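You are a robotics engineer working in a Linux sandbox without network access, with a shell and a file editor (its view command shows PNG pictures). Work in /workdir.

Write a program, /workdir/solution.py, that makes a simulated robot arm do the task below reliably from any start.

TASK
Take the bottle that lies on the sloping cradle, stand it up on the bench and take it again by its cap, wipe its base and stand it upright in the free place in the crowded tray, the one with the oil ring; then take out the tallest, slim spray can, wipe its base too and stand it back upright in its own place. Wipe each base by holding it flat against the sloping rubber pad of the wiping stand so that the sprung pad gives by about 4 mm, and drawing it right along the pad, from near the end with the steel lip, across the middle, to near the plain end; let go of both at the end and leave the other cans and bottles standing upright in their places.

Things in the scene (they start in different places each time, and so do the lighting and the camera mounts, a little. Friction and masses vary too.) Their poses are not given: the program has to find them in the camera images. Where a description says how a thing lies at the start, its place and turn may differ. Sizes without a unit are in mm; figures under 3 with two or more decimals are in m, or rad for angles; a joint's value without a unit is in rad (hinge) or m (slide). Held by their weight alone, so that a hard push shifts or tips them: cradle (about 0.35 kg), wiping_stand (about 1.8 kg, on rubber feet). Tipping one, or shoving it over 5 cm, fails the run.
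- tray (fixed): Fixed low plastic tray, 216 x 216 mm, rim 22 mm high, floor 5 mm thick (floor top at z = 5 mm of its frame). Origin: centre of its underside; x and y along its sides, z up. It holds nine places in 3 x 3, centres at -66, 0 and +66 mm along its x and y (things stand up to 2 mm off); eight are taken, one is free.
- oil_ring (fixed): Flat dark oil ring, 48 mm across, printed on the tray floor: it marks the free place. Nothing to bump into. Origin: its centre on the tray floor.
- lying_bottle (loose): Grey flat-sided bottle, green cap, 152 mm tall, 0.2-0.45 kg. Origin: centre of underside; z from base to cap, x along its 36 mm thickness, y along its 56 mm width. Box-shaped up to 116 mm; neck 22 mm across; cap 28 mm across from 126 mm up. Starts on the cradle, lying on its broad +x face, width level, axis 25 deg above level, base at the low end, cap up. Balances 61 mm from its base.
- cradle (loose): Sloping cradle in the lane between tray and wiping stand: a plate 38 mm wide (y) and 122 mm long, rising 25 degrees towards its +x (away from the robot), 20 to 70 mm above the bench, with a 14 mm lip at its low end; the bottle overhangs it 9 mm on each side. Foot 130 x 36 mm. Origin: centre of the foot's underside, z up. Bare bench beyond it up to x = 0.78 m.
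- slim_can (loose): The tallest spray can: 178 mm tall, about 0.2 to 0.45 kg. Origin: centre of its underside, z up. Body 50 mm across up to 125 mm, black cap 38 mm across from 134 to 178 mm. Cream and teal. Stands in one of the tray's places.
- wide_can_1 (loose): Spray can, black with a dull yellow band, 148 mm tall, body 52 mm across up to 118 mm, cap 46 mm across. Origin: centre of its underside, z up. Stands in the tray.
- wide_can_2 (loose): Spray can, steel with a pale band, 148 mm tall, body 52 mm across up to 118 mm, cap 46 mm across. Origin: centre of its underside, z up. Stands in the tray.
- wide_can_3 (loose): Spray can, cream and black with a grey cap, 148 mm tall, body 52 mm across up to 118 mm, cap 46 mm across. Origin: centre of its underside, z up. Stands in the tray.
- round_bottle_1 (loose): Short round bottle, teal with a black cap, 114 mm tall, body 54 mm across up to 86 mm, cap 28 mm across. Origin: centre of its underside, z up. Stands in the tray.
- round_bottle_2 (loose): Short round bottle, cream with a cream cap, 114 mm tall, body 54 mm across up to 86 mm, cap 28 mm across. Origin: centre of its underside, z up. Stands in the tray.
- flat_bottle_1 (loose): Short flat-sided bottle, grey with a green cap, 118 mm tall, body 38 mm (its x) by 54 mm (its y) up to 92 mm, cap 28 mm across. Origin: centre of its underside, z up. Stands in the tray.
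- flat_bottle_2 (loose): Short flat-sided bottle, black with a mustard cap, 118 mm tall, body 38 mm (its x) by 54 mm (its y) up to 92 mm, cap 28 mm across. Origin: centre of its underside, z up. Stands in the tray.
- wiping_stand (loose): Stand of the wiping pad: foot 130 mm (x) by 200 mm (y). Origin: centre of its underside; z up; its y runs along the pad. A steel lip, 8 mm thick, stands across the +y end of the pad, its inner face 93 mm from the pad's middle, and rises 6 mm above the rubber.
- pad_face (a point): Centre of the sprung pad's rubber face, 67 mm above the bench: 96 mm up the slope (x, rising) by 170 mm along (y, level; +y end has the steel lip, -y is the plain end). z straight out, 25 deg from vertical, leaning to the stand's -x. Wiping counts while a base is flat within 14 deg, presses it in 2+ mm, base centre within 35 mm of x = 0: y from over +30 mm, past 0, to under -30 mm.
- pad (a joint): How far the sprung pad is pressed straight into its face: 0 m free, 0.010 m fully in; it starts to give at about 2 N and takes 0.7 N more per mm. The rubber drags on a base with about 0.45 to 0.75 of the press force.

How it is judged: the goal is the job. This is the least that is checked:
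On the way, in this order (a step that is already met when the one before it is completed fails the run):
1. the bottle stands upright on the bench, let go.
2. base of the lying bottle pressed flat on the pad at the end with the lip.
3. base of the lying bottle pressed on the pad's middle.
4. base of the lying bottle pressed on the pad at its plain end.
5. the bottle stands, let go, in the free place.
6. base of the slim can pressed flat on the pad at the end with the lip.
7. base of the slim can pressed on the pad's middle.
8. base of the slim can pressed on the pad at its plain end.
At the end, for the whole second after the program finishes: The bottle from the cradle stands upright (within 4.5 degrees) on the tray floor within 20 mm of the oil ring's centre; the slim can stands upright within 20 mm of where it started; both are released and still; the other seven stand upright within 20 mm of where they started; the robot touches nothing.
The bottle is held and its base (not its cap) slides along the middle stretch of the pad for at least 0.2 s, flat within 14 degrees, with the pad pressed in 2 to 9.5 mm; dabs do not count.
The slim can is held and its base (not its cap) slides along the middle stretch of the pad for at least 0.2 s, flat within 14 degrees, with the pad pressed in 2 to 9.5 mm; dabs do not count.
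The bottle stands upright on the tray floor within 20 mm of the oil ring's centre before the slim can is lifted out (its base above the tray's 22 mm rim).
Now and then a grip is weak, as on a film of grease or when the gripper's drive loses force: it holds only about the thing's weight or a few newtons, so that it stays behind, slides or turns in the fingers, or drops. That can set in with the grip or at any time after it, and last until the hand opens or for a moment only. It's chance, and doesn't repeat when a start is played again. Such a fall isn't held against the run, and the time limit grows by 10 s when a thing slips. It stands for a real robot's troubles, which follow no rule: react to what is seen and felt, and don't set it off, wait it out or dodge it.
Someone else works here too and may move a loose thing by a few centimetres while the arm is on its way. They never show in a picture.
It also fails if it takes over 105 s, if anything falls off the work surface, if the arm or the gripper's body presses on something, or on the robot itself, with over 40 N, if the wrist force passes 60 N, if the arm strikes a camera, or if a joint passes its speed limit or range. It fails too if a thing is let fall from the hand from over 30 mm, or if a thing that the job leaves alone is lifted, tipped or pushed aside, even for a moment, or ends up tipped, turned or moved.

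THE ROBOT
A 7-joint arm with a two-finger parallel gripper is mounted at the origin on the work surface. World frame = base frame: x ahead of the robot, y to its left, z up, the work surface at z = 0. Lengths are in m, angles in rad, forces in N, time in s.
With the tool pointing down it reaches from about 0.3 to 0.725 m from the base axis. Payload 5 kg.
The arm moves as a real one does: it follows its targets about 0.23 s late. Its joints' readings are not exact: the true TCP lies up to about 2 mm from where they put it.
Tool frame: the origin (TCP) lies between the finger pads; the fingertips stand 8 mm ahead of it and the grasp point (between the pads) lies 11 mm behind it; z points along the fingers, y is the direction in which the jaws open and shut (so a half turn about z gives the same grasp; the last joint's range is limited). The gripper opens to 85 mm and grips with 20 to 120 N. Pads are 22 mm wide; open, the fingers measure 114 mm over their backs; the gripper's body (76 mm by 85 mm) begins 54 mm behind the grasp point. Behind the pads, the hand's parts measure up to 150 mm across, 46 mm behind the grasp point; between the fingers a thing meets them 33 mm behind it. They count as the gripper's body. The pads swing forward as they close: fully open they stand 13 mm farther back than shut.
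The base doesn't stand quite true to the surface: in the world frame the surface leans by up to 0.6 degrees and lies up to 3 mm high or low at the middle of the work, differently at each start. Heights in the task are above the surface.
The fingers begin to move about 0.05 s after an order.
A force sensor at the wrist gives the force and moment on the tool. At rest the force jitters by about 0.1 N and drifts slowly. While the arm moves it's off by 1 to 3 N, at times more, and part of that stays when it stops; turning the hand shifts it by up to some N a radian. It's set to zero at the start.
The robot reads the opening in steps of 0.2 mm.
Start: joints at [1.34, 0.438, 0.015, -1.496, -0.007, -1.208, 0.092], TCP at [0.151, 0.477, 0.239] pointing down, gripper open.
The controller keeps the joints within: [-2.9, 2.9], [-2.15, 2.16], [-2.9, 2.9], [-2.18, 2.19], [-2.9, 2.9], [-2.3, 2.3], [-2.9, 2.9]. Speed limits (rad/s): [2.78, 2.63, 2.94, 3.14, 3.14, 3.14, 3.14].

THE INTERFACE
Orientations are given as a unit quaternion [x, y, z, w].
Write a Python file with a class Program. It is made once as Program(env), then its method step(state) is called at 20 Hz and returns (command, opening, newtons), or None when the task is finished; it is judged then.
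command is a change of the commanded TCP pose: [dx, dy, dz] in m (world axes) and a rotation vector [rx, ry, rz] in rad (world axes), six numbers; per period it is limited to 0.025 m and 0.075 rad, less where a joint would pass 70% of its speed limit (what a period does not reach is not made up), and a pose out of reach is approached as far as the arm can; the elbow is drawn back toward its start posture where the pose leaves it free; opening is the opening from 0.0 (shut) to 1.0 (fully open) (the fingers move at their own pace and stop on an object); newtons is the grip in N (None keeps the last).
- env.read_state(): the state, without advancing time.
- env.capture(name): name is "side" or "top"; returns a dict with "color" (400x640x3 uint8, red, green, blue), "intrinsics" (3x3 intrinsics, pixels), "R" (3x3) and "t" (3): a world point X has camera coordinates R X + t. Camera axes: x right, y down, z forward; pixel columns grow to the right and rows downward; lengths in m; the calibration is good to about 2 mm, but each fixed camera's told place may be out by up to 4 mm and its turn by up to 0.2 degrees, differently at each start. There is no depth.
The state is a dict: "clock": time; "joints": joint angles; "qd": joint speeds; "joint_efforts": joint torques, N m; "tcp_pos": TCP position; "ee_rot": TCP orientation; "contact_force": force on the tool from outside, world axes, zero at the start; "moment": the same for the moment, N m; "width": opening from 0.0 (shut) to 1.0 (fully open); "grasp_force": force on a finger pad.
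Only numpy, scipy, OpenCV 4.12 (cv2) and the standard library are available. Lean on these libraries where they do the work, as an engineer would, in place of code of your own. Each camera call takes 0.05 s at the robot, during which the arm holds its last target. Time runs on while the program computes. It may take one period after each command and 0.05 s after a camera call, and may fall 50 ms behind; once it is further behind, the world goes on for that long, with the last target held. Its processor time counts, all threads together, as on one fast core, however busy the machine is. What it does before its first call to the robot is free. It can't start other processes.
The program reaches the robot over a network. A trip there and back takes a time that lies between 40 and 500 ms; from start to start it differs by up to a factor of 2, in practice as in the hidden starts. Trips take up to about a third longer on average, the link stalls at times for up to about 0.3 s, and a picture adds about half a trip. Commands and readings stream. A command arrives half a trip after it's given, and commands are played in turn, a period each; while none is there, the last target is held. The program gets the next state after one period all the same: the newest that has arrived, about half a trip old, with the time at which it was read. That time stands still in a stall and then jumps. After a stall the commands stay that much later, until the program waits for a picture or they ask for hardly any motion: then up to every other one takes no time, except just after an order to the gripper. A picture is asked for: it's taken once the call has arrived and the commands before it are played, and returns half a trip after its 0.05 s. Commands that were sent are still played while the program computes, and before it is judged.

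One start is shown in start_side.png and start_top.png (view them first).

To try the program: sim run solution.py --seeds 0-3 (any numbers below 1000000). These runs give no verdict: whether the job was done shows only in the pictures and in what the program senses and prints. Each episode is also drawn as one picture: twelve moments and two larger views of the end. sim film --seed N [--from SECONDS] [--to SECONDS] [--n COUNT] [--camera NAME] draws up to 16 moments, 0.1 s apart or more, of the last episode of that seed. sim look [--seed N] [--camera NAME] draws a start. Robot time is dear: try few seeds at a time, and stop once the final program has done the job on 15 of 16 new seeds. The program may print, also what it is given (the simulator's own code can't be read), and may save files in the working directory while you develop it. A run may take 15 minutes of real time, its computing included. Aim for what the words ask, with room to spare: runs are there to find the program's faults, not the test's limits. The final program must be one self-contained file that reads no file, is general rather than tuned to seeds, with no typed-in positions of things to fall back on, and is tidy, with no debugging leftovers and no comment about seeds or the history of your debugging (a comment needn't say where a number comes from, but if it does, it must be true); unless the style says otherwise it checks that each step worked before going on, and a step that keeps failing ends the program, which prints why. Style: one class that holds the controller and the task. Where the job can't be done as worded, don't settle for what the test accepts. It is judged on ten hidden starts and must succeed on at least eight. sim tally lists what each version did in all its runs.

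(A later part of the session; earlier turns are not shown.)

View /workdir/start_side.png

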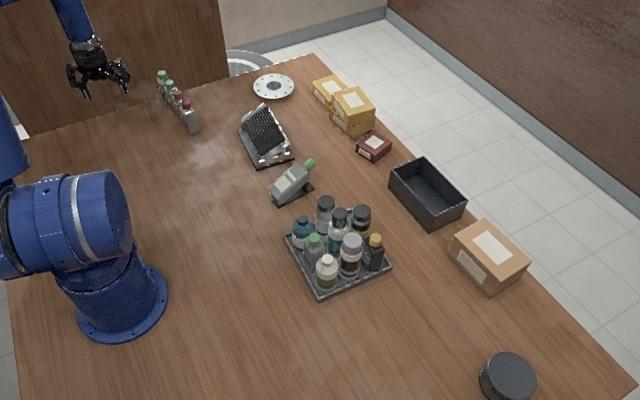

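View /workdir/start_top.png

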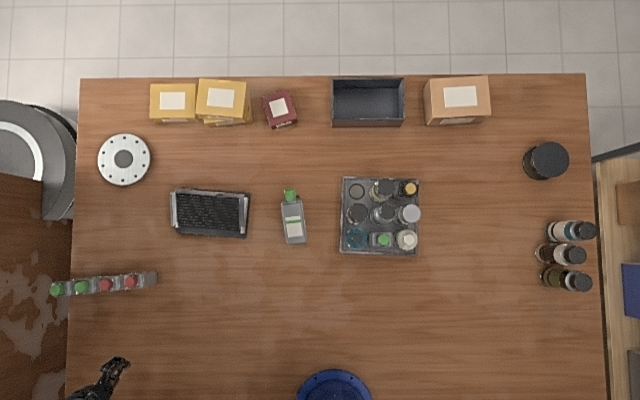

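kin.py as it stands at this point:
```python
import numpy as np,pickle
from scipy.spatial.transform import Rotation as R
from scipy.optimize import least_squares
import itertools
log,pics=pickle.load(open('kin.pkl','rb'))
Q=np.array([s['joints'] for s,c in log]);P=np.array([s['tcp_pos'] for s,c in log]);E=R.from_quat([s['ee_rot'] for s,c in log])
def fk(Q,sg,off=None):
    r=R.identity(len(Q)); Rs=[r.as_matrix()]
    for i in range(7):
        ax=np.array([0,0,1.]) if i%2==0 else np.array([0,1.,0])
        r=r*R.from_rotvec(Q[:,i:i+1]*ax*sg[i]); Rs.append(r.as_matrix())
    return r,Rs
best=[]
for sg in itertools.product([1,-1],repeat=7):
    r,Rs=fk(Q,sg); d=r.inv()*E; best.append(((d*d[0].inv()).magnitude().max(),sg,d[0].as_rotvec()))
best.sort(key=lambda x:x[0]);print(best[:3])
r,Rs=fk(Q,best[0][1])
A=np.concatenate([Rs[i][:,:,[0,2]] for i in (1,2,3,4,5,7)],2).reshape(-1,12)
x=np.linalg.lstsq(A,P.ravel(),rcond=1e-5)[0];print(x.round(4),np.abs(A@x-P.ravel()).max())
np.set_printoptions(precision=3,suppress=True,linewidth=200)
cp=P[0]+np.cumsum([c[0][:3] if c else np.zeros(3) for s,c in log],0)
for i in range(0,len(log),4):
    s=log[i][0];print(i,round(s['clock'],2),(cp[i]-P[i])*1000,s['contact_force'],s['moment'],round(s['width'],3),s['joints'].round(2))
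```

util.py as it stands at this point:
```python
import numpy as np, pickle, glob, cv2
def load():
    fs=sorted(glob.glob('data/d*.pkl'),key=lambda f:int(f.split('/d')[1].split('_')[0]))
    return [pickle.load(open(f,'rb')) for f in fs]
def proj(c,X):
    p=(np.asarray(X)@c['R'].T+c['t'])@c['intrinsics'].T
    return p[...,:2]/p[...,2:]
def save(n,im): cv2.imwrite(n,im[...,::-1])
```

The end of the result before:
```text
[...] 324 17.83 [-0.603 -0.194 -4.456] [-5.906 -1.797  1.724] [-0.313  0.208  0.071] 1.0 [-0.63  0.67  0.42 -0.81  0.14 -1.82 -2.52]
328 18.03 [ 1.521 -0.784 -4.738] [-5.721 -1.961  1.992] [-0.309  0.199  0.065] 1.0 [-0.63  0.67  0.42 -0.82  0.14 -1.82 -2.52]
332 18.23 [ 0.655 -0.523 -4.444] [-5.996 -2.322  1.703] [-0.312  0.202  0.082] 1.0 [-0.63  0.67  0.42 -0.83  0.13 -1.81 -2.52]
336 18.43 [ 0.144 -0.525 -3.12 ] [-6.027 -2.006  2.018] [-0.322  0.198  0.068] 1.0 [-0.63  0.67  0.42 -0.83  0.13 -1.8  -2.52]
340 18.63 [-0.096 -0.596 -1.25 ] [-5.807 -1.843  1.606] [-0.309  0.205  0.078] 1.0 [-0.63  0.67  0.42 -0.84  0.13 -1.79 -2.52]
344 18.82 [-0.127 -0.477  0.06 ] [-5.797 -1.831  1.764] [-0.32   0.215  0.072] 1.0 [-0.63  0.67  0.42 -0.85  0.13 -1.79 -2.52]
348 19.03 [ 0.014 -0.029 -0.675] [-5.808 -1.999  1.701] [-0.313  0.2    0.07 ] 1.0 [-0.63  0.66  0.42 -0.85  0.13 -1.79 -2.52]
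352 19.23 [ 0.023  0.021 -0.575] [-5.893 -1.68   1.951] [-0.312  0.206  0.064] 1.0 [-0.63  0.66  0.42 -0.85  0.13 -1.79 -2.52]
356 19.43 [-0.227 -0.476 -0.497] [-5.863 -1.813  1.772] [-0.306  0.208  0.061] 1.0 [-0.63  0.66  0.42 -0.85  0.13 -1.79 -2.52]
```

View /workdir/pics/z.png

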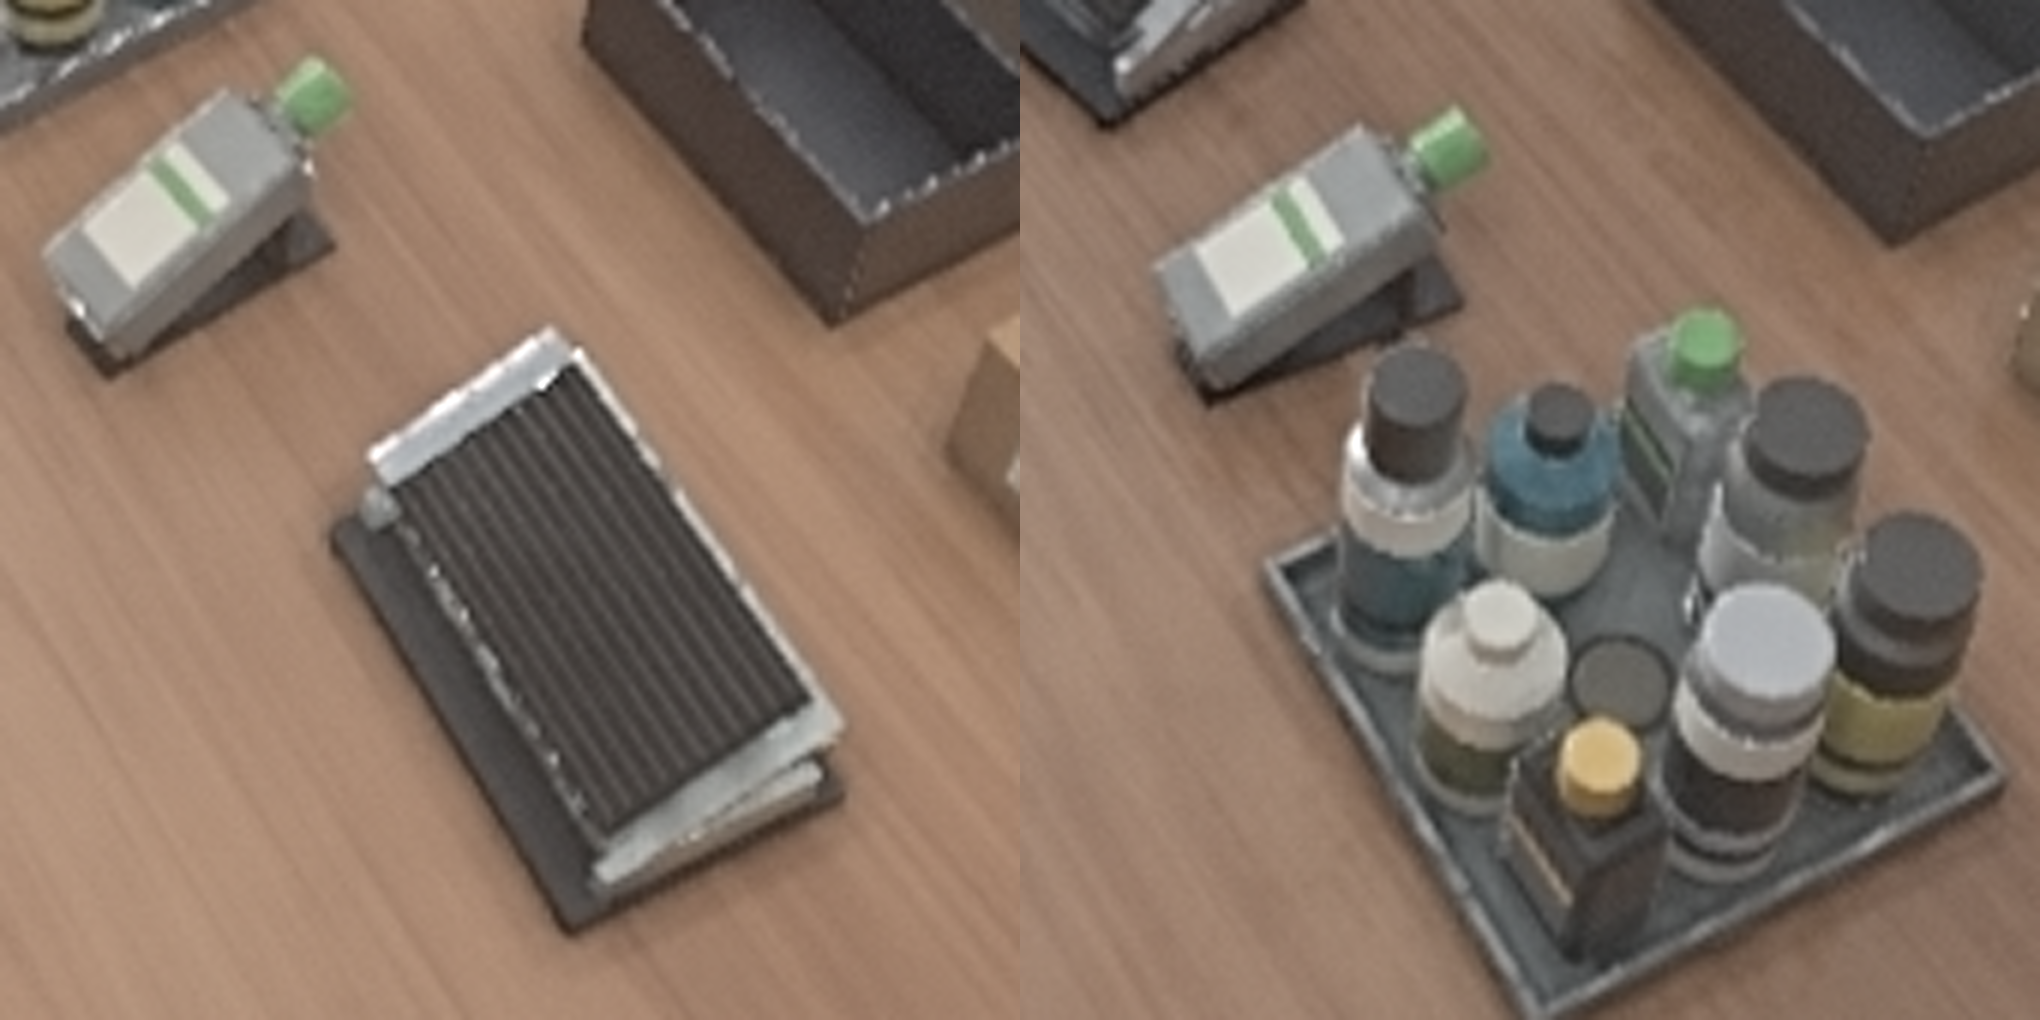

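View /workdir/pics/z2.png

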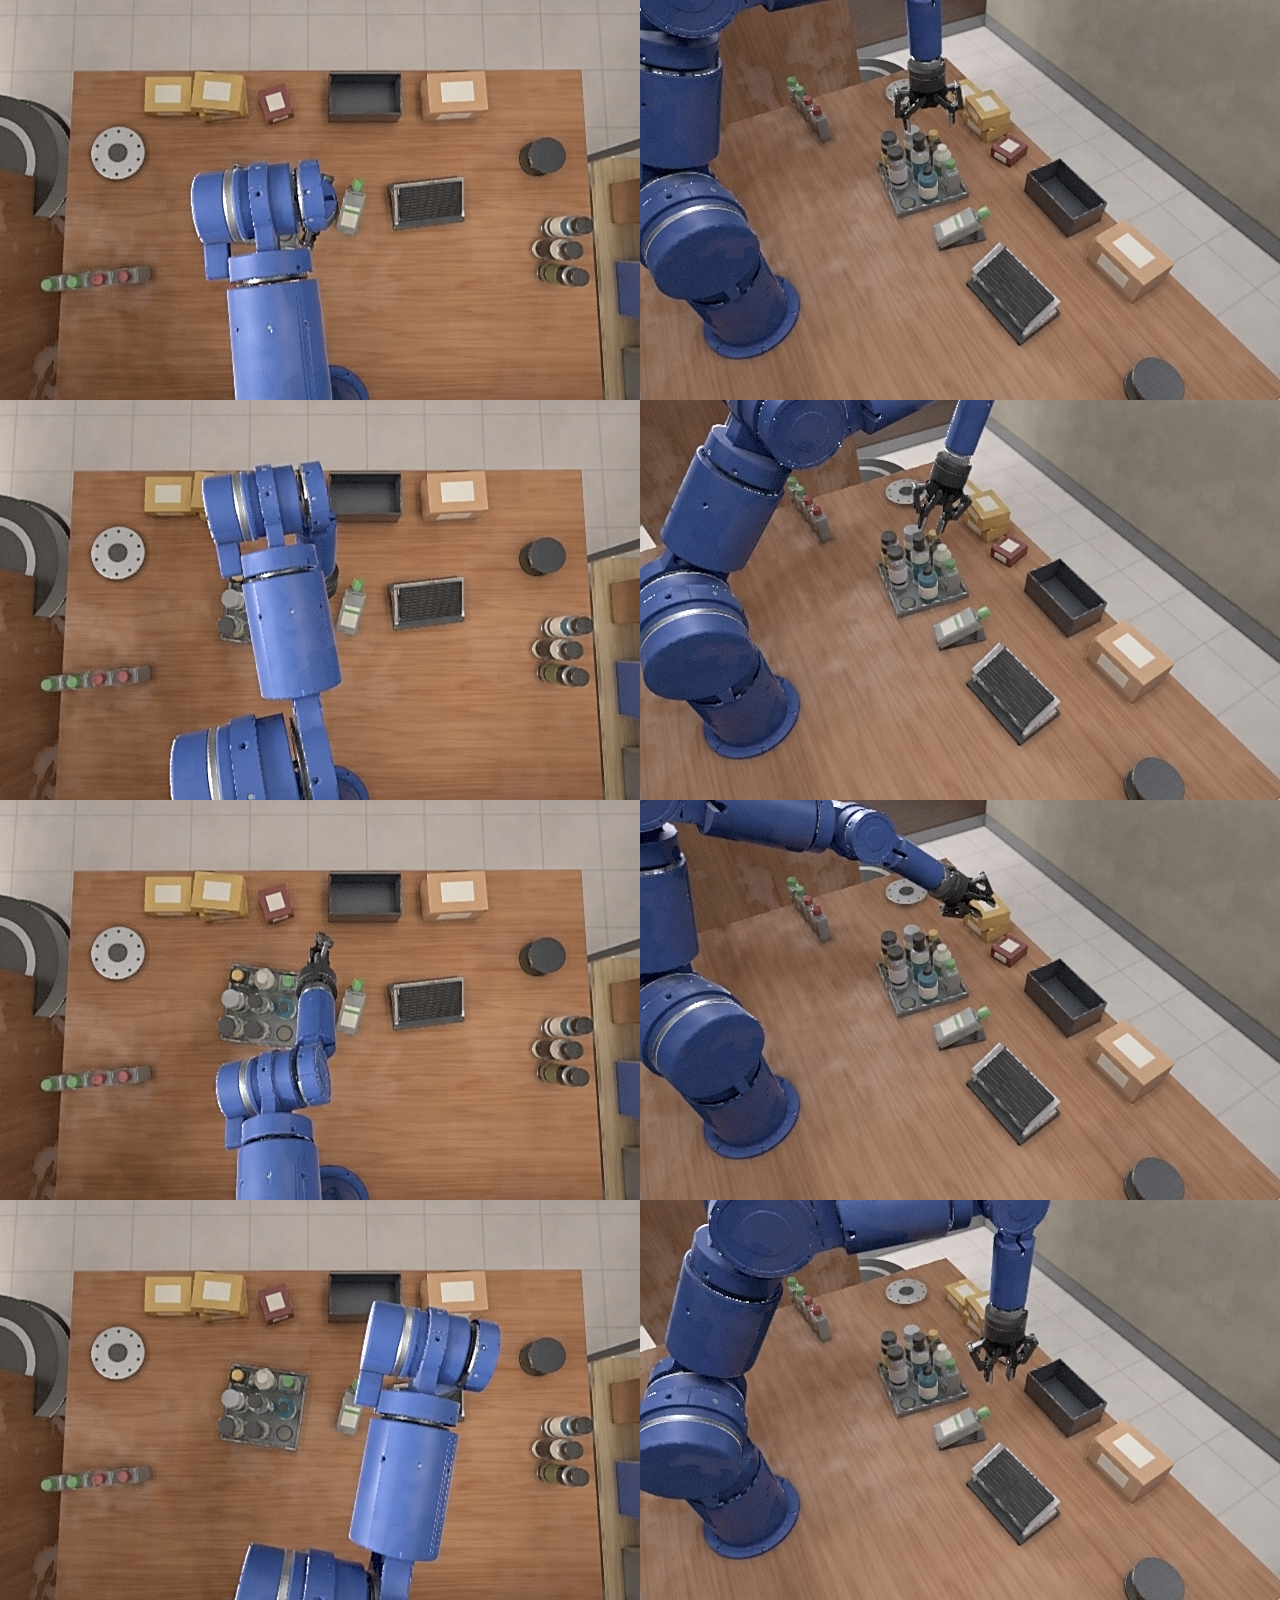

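```bash
cd /workdir; cat >> kin.py <<'E'
print('----')
def m(x):
    return Rs[1]@[x[0],x[1],x[2]]+Rs[2]@[x[3],0,x[4]]+Rs[3]@[x[5],x[6],0]+Rs[4]@[x[7],0,x[8]]+Rs[5]@[x[9],x[10],0]+Rs[6]@[x[11],0,x[12]]+Rs[7]@[x[13],x[14],0]
o=least_squares(lambda x:(m(x)-P).ravel(),np.zeros(15));np.set_printoptions(precision=4);print(o.x,abs(o.fun).max())
E
python3 kin.py | sed -n '/----/,$p'
python3 -c "
from util import *
D=load()
def z(im,a,b,c,d,f): return cv2.resize(im[a:b,c:d],None,fx=f,fy=f,interpolation=cv2.INTER_CUBIC)
def av(d,c): return ((d[c]['color'].astype(float)+d[c+'2']['color'])/2).astype('u1')
o=[]
for i in (7,8):
  o.append(np.hstack([z(av(D[i],'side'),230,400,40,210,4),z(av(D[i],'top'),315,400,290,375,8)]))
save('pics/z.png',np.vstack(o))
"
```

View /workdir/pics/z.png

```text
----
[ 0.      0.0998  0.331  -0.      0.4201  0.     -0.0827 -0.      0.3407  0.     -0.0598  0.      0.3508  0.     -0.    ] 4.996003610813204e-16
```

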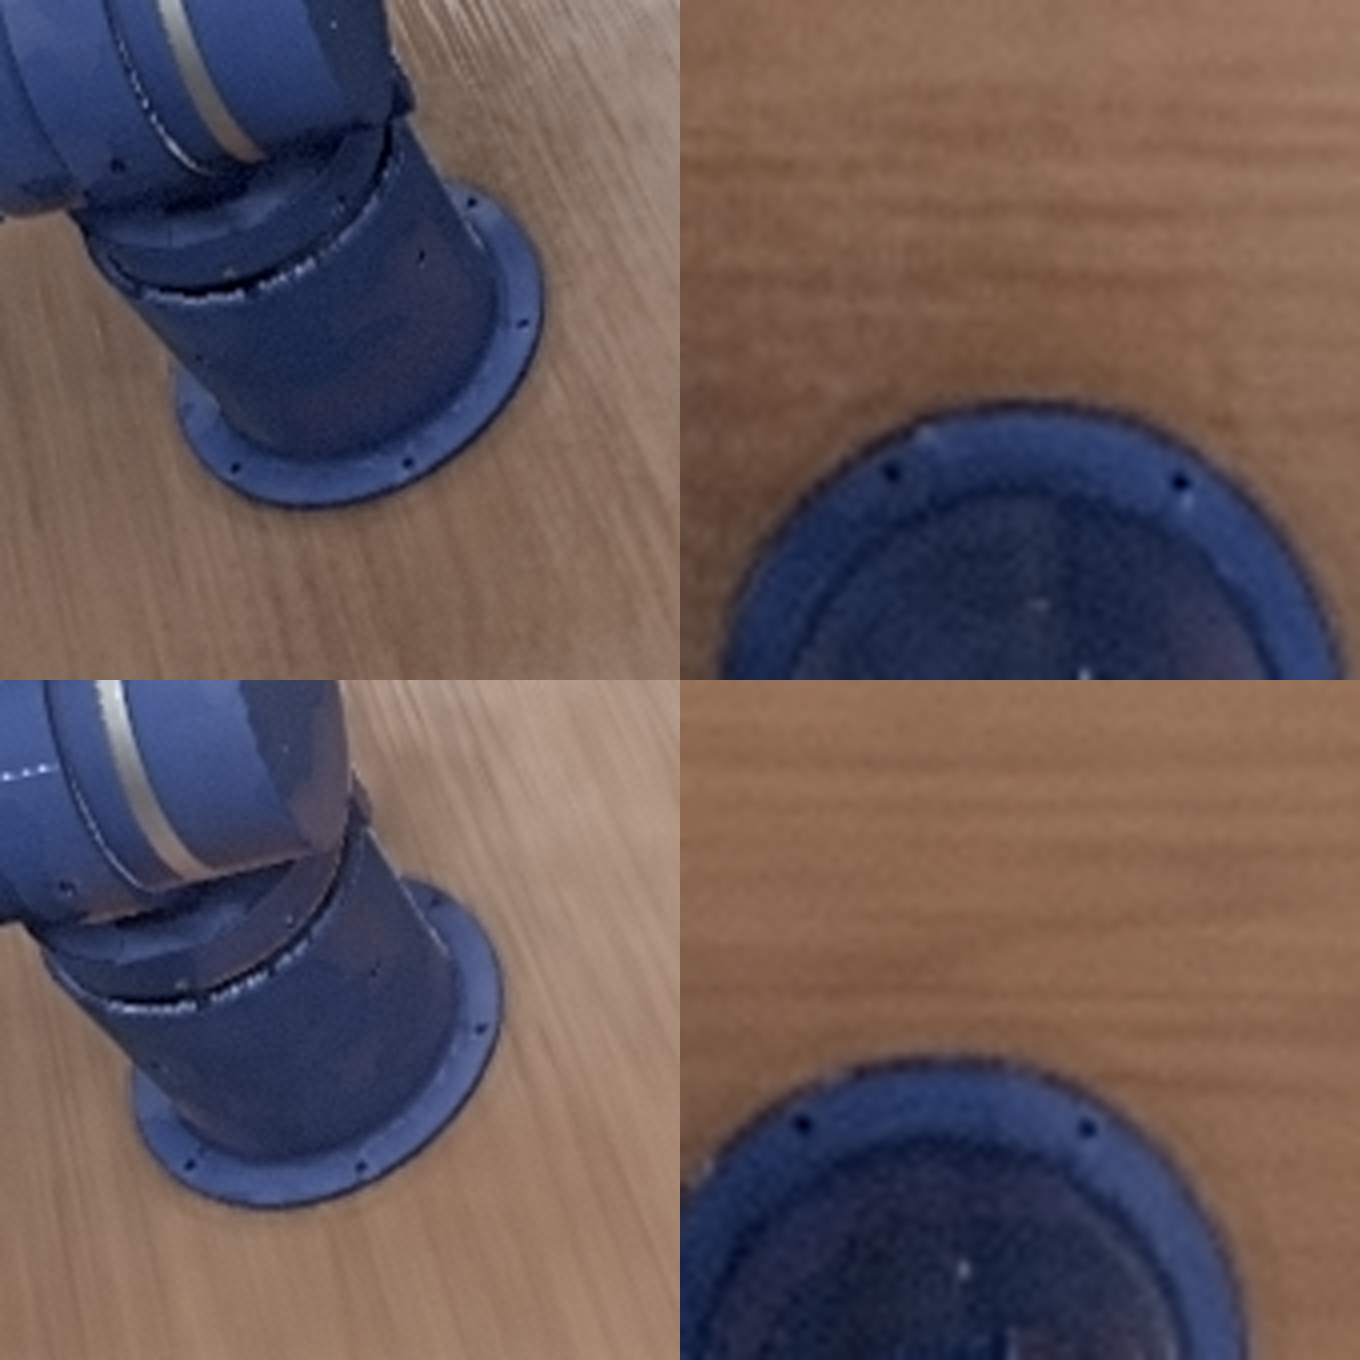

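```bash
cd /workdir; cat > vis.py <<'E'
import itertools
from types import SimpleNamespace

import cv2
import numpy as np
from scipy.optimize import linear_sum_assignment
from scipy.spatial import ConvexHull
from scipy.spatial.transform import Rotation

MM = 1e-3
X, Y, Z = np.eye(3)
SLOPE = np.radians(25)


# ---------------------------------------------------------------- poses (4x4)

def pose(p=(0, 0, 0), rotvec=(0, 0, 0)):
    T = np.eye(4)
    T[:3, :3] = cv2.Rodrigues(np.asarray(rotvec, float))[0]
    T[:3, 3] = p
    return T


def shifted(T, d):
    return pose(d) @ T


def turned(T, rotvec):
    """T turned about its own origin, in world axes."""
    return pose(T[:3, 3], rotvec) @ pose(-T[:3, 3]) @ T


def inv(T):
    return np.linalg.inv(T)


def apply(T, points):
    return points @ T[:3, :3].T + T[:3, 3]


def rotvec_between(A, B):
    return Rotation.from_matrix(B[:3, :3] @ A[:3, :3].T).as_rotvec()


def angle(a, b):
    return np.arctan2(np.linalg.norm(np.cross(a, b)), a @ b)


def heading(v):
    return np.arctan2(v[1], v[0])


# ------------------------------------------- shapes: lists of convex parts, mm

def box(colour, sx, sy, z0, z1, x=0, y=0, frame=np.eye(4)):
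    corners = itertools.product((x - sx / 2, x + sx / 2), (y - sy / 2, y + sy / 2), (z0, z1))
    return colour, apply(frame, MM * np.array(list(corners)))


def drum(colour, across, z0, z1, top=None):
    a = np.linspace(0, 2 * np.pi, 20, endpoint=False)
    rings = [np.c_[d / 2 * np.cos(a), d / 2 * np.sin(a), np.full(20, z)]
             for d, z in ((across, z0), (top or across, z1))]
    return colour, MM * np.vstack(rings)


def shape(*parts, step=0.004):
    """Sample the edges and the outer surface of convex parts."""
    hulls = [ConvexHull(v) for _, v in parts]
    planes = [np.unique(h.equations.round(6), axis=0) for h in hulls]
    edges, skin = [], []
    rng = np.random.default_rng(0)
    for (colour, v), hull in zip(parts, hulls):
        normals = hull.equations[:, :3]
        for f, corners in enumerate(hull.simplices):
            for k, g in enumerate(hull.neighbors[f]):
                if f < g and normals[f] @ normals[g] < 0.999:
                    a, b = v[np.delete(corners, k)]
                    length = np.linalg.norm(b - a)
                    n = round(length / step)
                    edges += [(a + (b - a) * (i + 0.5) / n, (b - a) / length, normals[f], normals[g])
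                              for i in range(n)]
        a, b, c = v[hull.simplices].transpose(1, 0, 2)
        area = np.cumsum(np.linalg.norm(np.cross(b - a, c - a), axis=1)) / 2
        face = np.searchsorted(area, np.arange(step ** 2, area[-1], 4 * step ** 2))
        points = np.einsum('nk,nkj->nj', rng.dirichlet(np.ones(3), len(face)), v[hull.simplices[face]])
        skin.append(np.c_[points, normals[face], np.full(len(face), list(COLOURS).index(colour))])
    skin = np.vstack(skin)
    above = skin[:, :3] + 1e-4 * skin[:, 3:6]
    skin = skin[np.all([(above @ e[:, :3].T + e[:, 3]).max(1) > 0 for e in planes], axis=0)]
    corners = np.vstack([v for _, v in parts])
    centre = (corners.min(0) + corners.max(0)) / 2
    return SimpleNamespace(parts=parts, planes=planes, edges=np.array(edges), skin=skin, corners=corners,
                           centre=centre, radius=np.linalg.norm(corners - centre, axis=1).max())


# Log brightness relative to the bench, red-blue and green-magenta; then their spreads.
COLOURS = {
    'wood': (0.0, 0.55, -0.05, 0.35, 0.17, 0.05),
    'black': (-0.6, 0.05, 0.0, 0.35, 0.08, 0.05),
    'tray': (-0.3, 0.0, 0.0, 0.3, 0.08, 0.05),
    'grey': (0.05, 0.02, 0.0, 0.3, 0.08, 0.05),
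    'steel': (0.0, 0.03, 0.0, 0.45, 0.09, 0.05),
    'pale': (0.25, 0.0, 0.0, 0.25, 0.08, 0.05),
    'cream': (0.35, 0.12, 0.02, 0.25, 0.08, 0.05),
    'oil': (-0.35, 0.12, 0.03, 0.25, 0.07, 0.05),
    'olive': (-0.35, 0.25, 0.08, 0.3, 0.1, 0.06),
    'green': (0.1, 0.1, 0.4, 0.3, 0.12, 0.13),
    'teal': (-0.3, -0.35, 0.08, 0.3, 0.17, 0.06),
    'yellow': (0.1, 0.55, 0.1, 0.35, 0.15, 0.06),
}

PAD = pose((0, 0, 0.067), -SLOPE * Y)           # pad face in the stand's frame
BOTTLE = shape(box('grey', 36, 56, 0, 116), box('cream', 36.6, 44, 20, 70), box('green', 36.6, 44, 70, 78),
               box('cream', 36.6, 44, 78, 86), drum('grey', 22, 116, 126), drum('green', 28, 126, 152))
CAN = shape(drum('steel', 50, 0, 20), drum('teal', 50, 20, 85), drum('cream', 50, 85, 110),
            drum('steel', 50, 110, 125), drum('steel', 50, 125, 134, 36), drum('black', 38, 134, 178))
RING = shape(drum('black', 48, -1, 0), drum('oil', 42, 0, 0.1))
OTHERS = (
    shape(drum('black', 52, 0, 25), drum('yellow', 52, 25, 80), drum('black', 52, 80, 118),
          drum('steel', 52, 118, 128, 44), drum('black', 46, 128, 148)),
    shape(drum('steel', 52, 0, 25), drum('pale', 52, 25, 80), drum('steel', 52, 80, 118),
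          drum('steel', 52, 118, 128, 44), drum('black', 46, 128, 148)),
    shape(drum('cream', 52, 0, 20), drum('black', 52, 20, 80), drum('cream', 52, 80, 118),
          drum('steel', 52, 118, 128, 44), drum('pale', 46, 128, 148)),
    shape(drum('cream', 54, 0, 55), drum('teal', 54, 55, 86), drum('teal', 54, 86, 100, 26),
          drum('black', 28, 100, 114)),
    shape(drum('olive', 54, 0, 50), drum('cream', 54, 50, 86), drum('cream', 54, 86, 100, 26),
          drum('cream', 28, 100, 114)),
    shape(box('grey', 38, 54, 0, 92), drum('green', 28, 100, 118)),
    shape(box('black', 38, 54, 0, 92), drum('yellow', 28, 100, 118)))
TRAY = shape(box('tray', 208, 208, 0, 5), *[box('tray', 4, 216, 0, 22, x=s) for s in (-106, 106)],
             *[box('tray', 216, 4, 0, 22, y=s) for s in (-106, 106)], step=0.006)
STAND = shape(box('black', 130, 200, 0, 8), box('steel', 104, 190, -20, -16, frame=PAD),
              box('black', 96, 170, -6, 0, frame=PAD), box('steel', 96, 8, -16, 6, y=97, frame=PAD), step=0.006)
FLANGE = shape(drum('steel', 220, 0, 8), drum('steel', 170, 8, 200))
PLACES = [pose((x, y, 0.005)) for x in (-0.066, 0, 0.066) for y in (-0.066, 0, 0.066)]


# --------------------------------------------------------------------- vision

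def project(view, points):
    q = apply(view.T, points)
    return (q @ view.K[:2].T) / q[..., 2:]


def sample(image, uv):
    uv = uv.astype(np.float32)
    return cv2.remap(image, uv[..., 0], uv[..., 1], cv2.INTER_LINEAR, borderMode=cv2.BORDER_REPLICATE)


def make_view(shot, correction=np.eye(4)):
    """A picture with its camera, split into brightness and two hue channels."""
    T = np.eye(4)
    T[:3, :3], T[:3, 3] = shot['R'], shot['t']
    view = SimpleNamespace(K=shot['intrinsics'], T=correction @ T, match=None)
    view.eye = inv(view.T)[:3, 3]
    mix = np.array([[0.3, 0.59, 0.11], [1, 0, -1], [-0.5, 1, -0.5]], np.float32)
    view.image = cv2.GaussianBlur(cv2.transform(shot['color'].astype(np.float32), mix), (0, 0), 0.6)
    return view


def colour_match(view):
    """Per colour and pixel: how much better that colour explains the pixel than bare bench does."""
    if view.match is None:
        bench = np.mgrid[0.25:0.75:0.02, -0.4:0.4:0.02, 0:1].reshape(3, -1).T
        level = np.median(sample(view.image, project(view, bench)[None])[0, :, 0])
        light, a, b = cv2.split(view.image)
        light = light + 0.1 * level
        channels = np.log(light / (1.1 * level)), a / light, b / light
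        cost = [np.minimum(sum(((c - m) / s) ** 2 for c, m, s in zip(channels, v[:3], v[3:])), 12)
                for v in COLOURS.values()]
        view.match = (cost[0] - np.array(cost)) / 12
    return view.match


def hidden(eye, points, scene):
    """Which points are hidden from the eye by the (shape, pose) pairs of the scene."""
    out = np.zeros(len(points), bool)
    for body, T in scene:
        local, ray = apply(inv(T), points), (eye - points) @ T[:3, :3]
        near = np.flatnonzero(np.linalg.norm(np.cross(body.centre - local, ray), axis=1)
                              < body.radius * np.linalg.norm(ray, axis=1))
        for e in body.planes if len(near) else ():
            height, rate = local[near] @ e[:, :3].T + e[:, 3] + 0.0006, ray[near] @ e[:, :3].T
            t = -height / np.where(rate == 0, 1e-12, rate)
            out[near] |= np.where(rate < 0, t, 0).max(1).clip(0) < np.where(rate >= 0, t, 1).min(1)
    return out


def visible_edges(view, body, T, scene):
    """Points and directions, in the body's frame, of its outlines and creases that the view shows."""
    p, along, n1, n2 = body.edges.transpose(1, 0, 2)
    ray = apply(inv(T), view.eye) - p
    front1, front2 = (n1 * ray).sum(1) > 0, (n2 * ray).sum(1) > 0
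    keep = (front1 ^ front2) | (front1 & front2 & ((n1 * n2).sum(1) < 0.7))
    p, along = p[keep], along[keep]
    uv = project(view, apply(T, p))
    keep = (uv > 4).all(1) & (uv < np.array(view.image.shape[1::-1]) - 5).all(1)
    keep &= ~hidden(view.eye, apply(T, p), [(body, T), *scene])
    return p[keep], along[keep]


OFFSETS = np.arange(-6, 6.1, 0.25)              # pixels across an edge


def edge_profiles(view, T, p, along):
    """Image positions and normals of edge points, and the edge strength (0..1) at OFFSETS from them."""
    uv = project(view, apply(T, p))
    tangent = project(view, apply(T, p + MM * along)) - uv
    tangent /= np.linalg.norm(tangent, axis=1, keepdims=True) + 1e-9
    normal = tangent[:, ::-1] * (1, -1)
    line = uv[:, None] + OFFSETS[:, None] * normal[:, None]
    ahead, behind = (sample(view.image, line + s * normal[:, None]) for s in (0.6, -0.6))
    level = (ahead + behind)[..., 0].mean(1, keepdims=True) / 2 + 15
    contrast = np.linalg.norm((ahead - behind) * (1, 1.5, 2), axis=2) / level
    return uv, normal, contrast ** 2 / (contrast ** 2 + 0.2 ** 2)


def fit_edges(views, bodies, place, spread, scene=(), widths=(2.5, 1.5, 0.9)):
    """Fit parameters x with prior 0 +- spread so that model edges lie on image edges.

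    place(x) gives the poses of the bodies and the corrections of the views.
    Returns x and, per body, the mean edge strength along its visible edges.
    """
    spread = np.asarray(spread, float)
    x = np.zeros(len(spread))

    def placed(x):
        poses, corrections = place(x * spread)
        return poses, [SimpleNamespace(K=v.K, T=C @ v.T, eye=v.eye, image=v.image)
                       for v, C in zip(views, corrections)]

    for width in widths:
        poses, cams = placed(x)
        whole = [*zip(bodies, poses), *scene]
        groups = [(i, j, *visible_edges(cam, body, poses[j], whole[:j] + whole[j + 1:]))
                  for i, cam in enumerate(cams) for j, body in enumerate(bodies)]
        groups = [g for g in groups if len(g[2])]
        if not groups:
            return x * spread, np.zeros(len(bodies))
        uv, normal, strength = map(np.concatenate, zip(*[edge_profiles(cams[i], poses[j], p, a)
                                                         for i, j, p, a in groups]))
        J = np.empty((len(uv), len(x)))
        for k, step in enumerate(0.01 * np.eye(len(x))):
            poses, cams = placed(x + step)
            moved = np.concatenate([project(cams[i], apply(poses[j], p)) for i, j, p, _ in groups])
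            J[:, k] = ((moved - uv) * normal).sum(1) / 0.01
        dx, peaks = np.zeros(len(x)), strength ** 3
        for _ in range(10):
            window = np.exp(-0.5 * ((OFFSETS - (J @ dx)[:, None]) / width) ** 2)
            total = (peaks * window).sum(1) + 1e-9
            target = (peaks * window) @ OFFSETS / total
            weight = total / (total + 0.1 * window.sum(1))
            dx = np.linalg.solve(J.T @ (weight[:, None] * J) + np.eye(len(x)), J.T @ (weight * target) - x)
        x = x + dx
    found = strength[np.arange(len(J)), np.abs(OFFSETS - (J @ dx)[:, None]).argmin(1)]
    owner = np.concatenate([np.full(len(p), j) for _, j, p, _ in groups])
    return x * spread, np.bincount(owner, found, len(bodies)) / np.bincount(owner, None, len(bodies)).clip(10)


def refine(views, body, T, scene, spread=(0.02, 0.02, 0.0005, 1e-3, 1e-3, 0.2)):
    """Pose and edge score of one body; spread is its freedom in world axes (shift, then turn)."""
    def moved(x):
        return shifted(turned(T, x[3:]), x[:3])
    x, score = fit_edges(views, [body], lambda x: ([moved(x)], [np.eye(4)] * len(views)), spread, scene)
    return moved(x), score[0]


def colour_scores(views, body, T, shifts):
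    """How well the body's colours match the views with its pose T moved by each of the shifts."""
    score = np.zeros(len(shifts))
    for view in views:
        match = colour_match(view)
        points, normals = apply(T, body.skin[:, :3]), body.skin[:, 3:6] @ T[:3, :3].T
        ray = view.eye - T[:3, 3] - shifts.mean(0)
        facing = normals @ ray / np.linalg.norm(ray)
        keep = np.flatnonzero(facing > 0.15)
        keep = keep[::1 + len(keep) // 120]
        P = (view.K @ view.T[:3]).astype(np.float32)
        u, v, w = ((P[:, :3] @ shifts.T.astype(np.float32))[:, :, None]
                   + (P[:, :3] @ points[keep].T.astype(np.float32) + P[:, 3:])[:, None])
        rows = (v / w + 0.5).astype(int).clip(0, match.shape[1] - 1)
        cols = (u / w + 0.5).astype(int).clip(0, match.shape[2] - 1)
        score += match[body.skin[keep, 6].astype(int), rows, cols] @ facing[keep] / facing[keep].sum()
    return score / len(views)


def grid(x0, x1, y0, y1, step):
    return np.mgrid[x0:x1:step, y0:y1:step, 0:1].reshape(3, -1).T


def search(views, body, poses, shifts, scene, tries=1, **freedom):
    """Best pose among poses x shifts by colour, refined on edges: (pose, edge score, colour score)."""
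    scores = np.array([colour_scores(views, body, T, shifts) for T in poses])
    found = []
    for i in np.argsort(-scores.max(1))[:tries]:
        T, edge = refine(views, body, shifted(poses[i], shifts[scores[i].argmax()]), scene, **freedom)
        found.append((T, edge, colour_scores(views, body, T, np.zeros((1, 3)))[0]))
    return max(found, key=lambda f: f[1] + f[2])


def tray_contents(views, tray):
    """For each of (RING, CAN, *OTHERS), the index of its place: the layout that paints most like the views."""
    things, names = (RING, CAN, *OTHERS), list(COLOURS)
    spots = [tray @ P for P in PLACES]
    layers = []
    for view in views:
        around = project(view, apply(tray, box('tray', 216, 216, 0, 180)[1]))
        low, high = around.min(0).astype(int).clip(0), around.max(0).astype(int)
        match = colour_match(view)[:, low[1]:high[1], low[0]:high[0]]

        def outline(T, v):
            return cv2.convexHull((8 * (project(view, apply(T, v)) - low)).astype(np.int32))
        empty = cv2.fillConvexPoly(np.zeros(match.shape[1:], np.uint8), outline(tray, TRAY.corners),
                                   names.index('tray'), shift=3)
        polygons = [[[(outline(T, v), names.index(c)) for c, v in thing.parts] for T in spots] for thing in things]
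        layers.append((match, empty, polygons, [np.linalg.norm(T[:2, 3] - view.eye[:2]) for T in spots]))

    def likeness(layout):
        total = 0
        for match, empty, polygons, distance in layers:
            labels = empty.copy()
            for i in sorted(layout, key=lambda i: (i > 0, -distance[layout[i]])):
                for polygon, colour in polygons[i][layout[i]]:
                    cv2.fillConvexPoly(labels, polygon, colour, shift=3)
            total += np.take_along_axis(match, labels[None], 0).sum()
        return total

    alone = [[likeness({i: j}) for j in range(9)] for i in range(9)]
    layout = dict(enumerate(linear_sum_assignment(alone, maximize=True)[1]))
    while True:
        swaps = [{**layout, i: layout[j], j: layout[i]} for i, j in itertools.combinations(range(9), 2)]
        best = max([layout, *swaps], key=likeness)
        if best is layout:
            if DBG is not None: DBG.append([round(likeness(layout)-max(likeness(s) for s in swaps if s[i]!=layout[i])) for i in range(9)])
            return [layout[i] for i in range(9)]
        layout = best
DBG=None
E
cat > t1.py <<'E'
from util import *
import vis,time,pickle
from vis import *
vis.DBG=[]
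cv2.setNumThreads(1)
D=load()
def overlay(v,col,scene,f=5,roi=None):
    im=cv2.resize(col,None,fx=f,fy=f,interpolation=cv2.INTER_CUBIC);al=[]
    for j,(b,T) in enumerate(scene):
        p,_=visible_edges(v,b,T,scene[:j]+scene[j+1:]); uv=(project(v,apply(T,p))+.5)*f-.5; al.append(uv)
        for q in uv: cv2.circle(im,tuple(np.round(q).astype(int)),1,(255,0,255) if b not in (CAN,RING) else (255,255,0),-1)
    c=np.vstack(al); c=((c.min(0)+c.max(0))/2).astype(int)
    return cv2.getRectSubPix(im,roi,tuple(c.astype(float)))
if __name__=='__main__':
  out=[];res=[]
  for d in D:
    t=time.process_time()
    V=[make_view(d['top']),make_view(d['side'])]
    yaws=np.radians(np.arange(-24,25,6))
    G=grid(.38,.68,-.42,.42,.01)
    BLOCK=shape(box('steel',216,216,0,22),step=.008)
    tr,e,c=search(V[:1],BLOCK,[pose(rotvec=Z*a) for a in yaws],G,[])
    tr,e=refine(V[:1],TRAY,tr,[])
    lay=tray_contents(V,tr)
    items=[(b,tr@PLACES[j]) for b,j in zip((RING,CAN,*OTHERS),lay)]
    tr,e=refine(V,TRAY,tr,items)
    items=[(b,tr@PLACES[j]) for b,j in zip((RING,CAN,*OTHERS),lay)]
    G=G[np.linalg.norm(G-tr[:3,3],axis=1)>.2]
    st,e2,c2=search(V,STAND,[pose(rotvec=Z*a) for a in yaws],G,items,2)
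    B0=pose((0,0,.04),Y*(np.pi/2-SLOPE))
    bo,e3,c3=search(V,BOTTLE,[turned(B0,Z*a) for a in yaws],grid(.38,.6,-.2,.2,.008),items,2,spread=(.02,.02,.01,1e-3,1e-3,.2))
    print('%.2f'%(time.process_time()-t),[ (T[:3,3].round(3).tolist(),round(np.degrees(heading(T[:3,0])))) for T in (tr,st,bo)],np.round([e,e2,c2,e3,c3],2),vis.DBG[-1])
    scene=[(TRAY,tr),(STAND,st),(BOTTLE,bo),*items]; res.append((tr,st,bo,lay))
    out.append([overlay(v,d[n]['color'],scene,f,r) for v,n,f,r in zip(V,('top','side'),(6,5),((1900,620),(950,1300)))])
  pickle.dump(res,open('res.pkl','wb'))
  save('pics/o.png',np.vstack([out[i][0] for i in (0,7,8)]));save('pics/o2.png',np.hstack([out[i][1] for i in (7,8)]))
E
OPENBLAS_NUM_THREADS=1 python3 t1.py
```

View /workdir/pics/o.png

View /workdir/pics/o2.png

```text
4.28 [([0.537, -0.181, -0.0], 7), ([0.55, 0.299, -0.001], -2), ([0.492, -0.206, 0.068], -11)] [0.42 0.52 0.74 0.24 0.42] [238, 182, 192, 182, 349, 499, 349, 340, 340]
Traceback (most recent call last):
  File "/workdir/t1.py", line 34, in <module>
    out.append([overlay(v,d[n]['color'],scene,f,r) for v,n,f,r in zip(V,('top','side'),(6,5),((1900,620),(950,1300)))])
                ~~~~~~~^^^^^^^^^^^^^^^^^^^^^^^^^^^
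  File "/workdir/t1.py", line 11, in overlay
    for q in uv: cv2.circle(im,tuple(np.round(q).astype(int)),1,(255,0,255) if b not in (CAN,RING) else (255,255,0),-1)
                                                                               ^^^^^^^^^^^^^^^^^^^
ValueError: operands could not be broadcast together with shapes (40,3) (8,3)
```

```text
The path /workdir/pics/o.png does not exist. Please provide a valid path.
```

```text
The path /workdir/pics/o2.png does not exist. Please provide a valid path.
```

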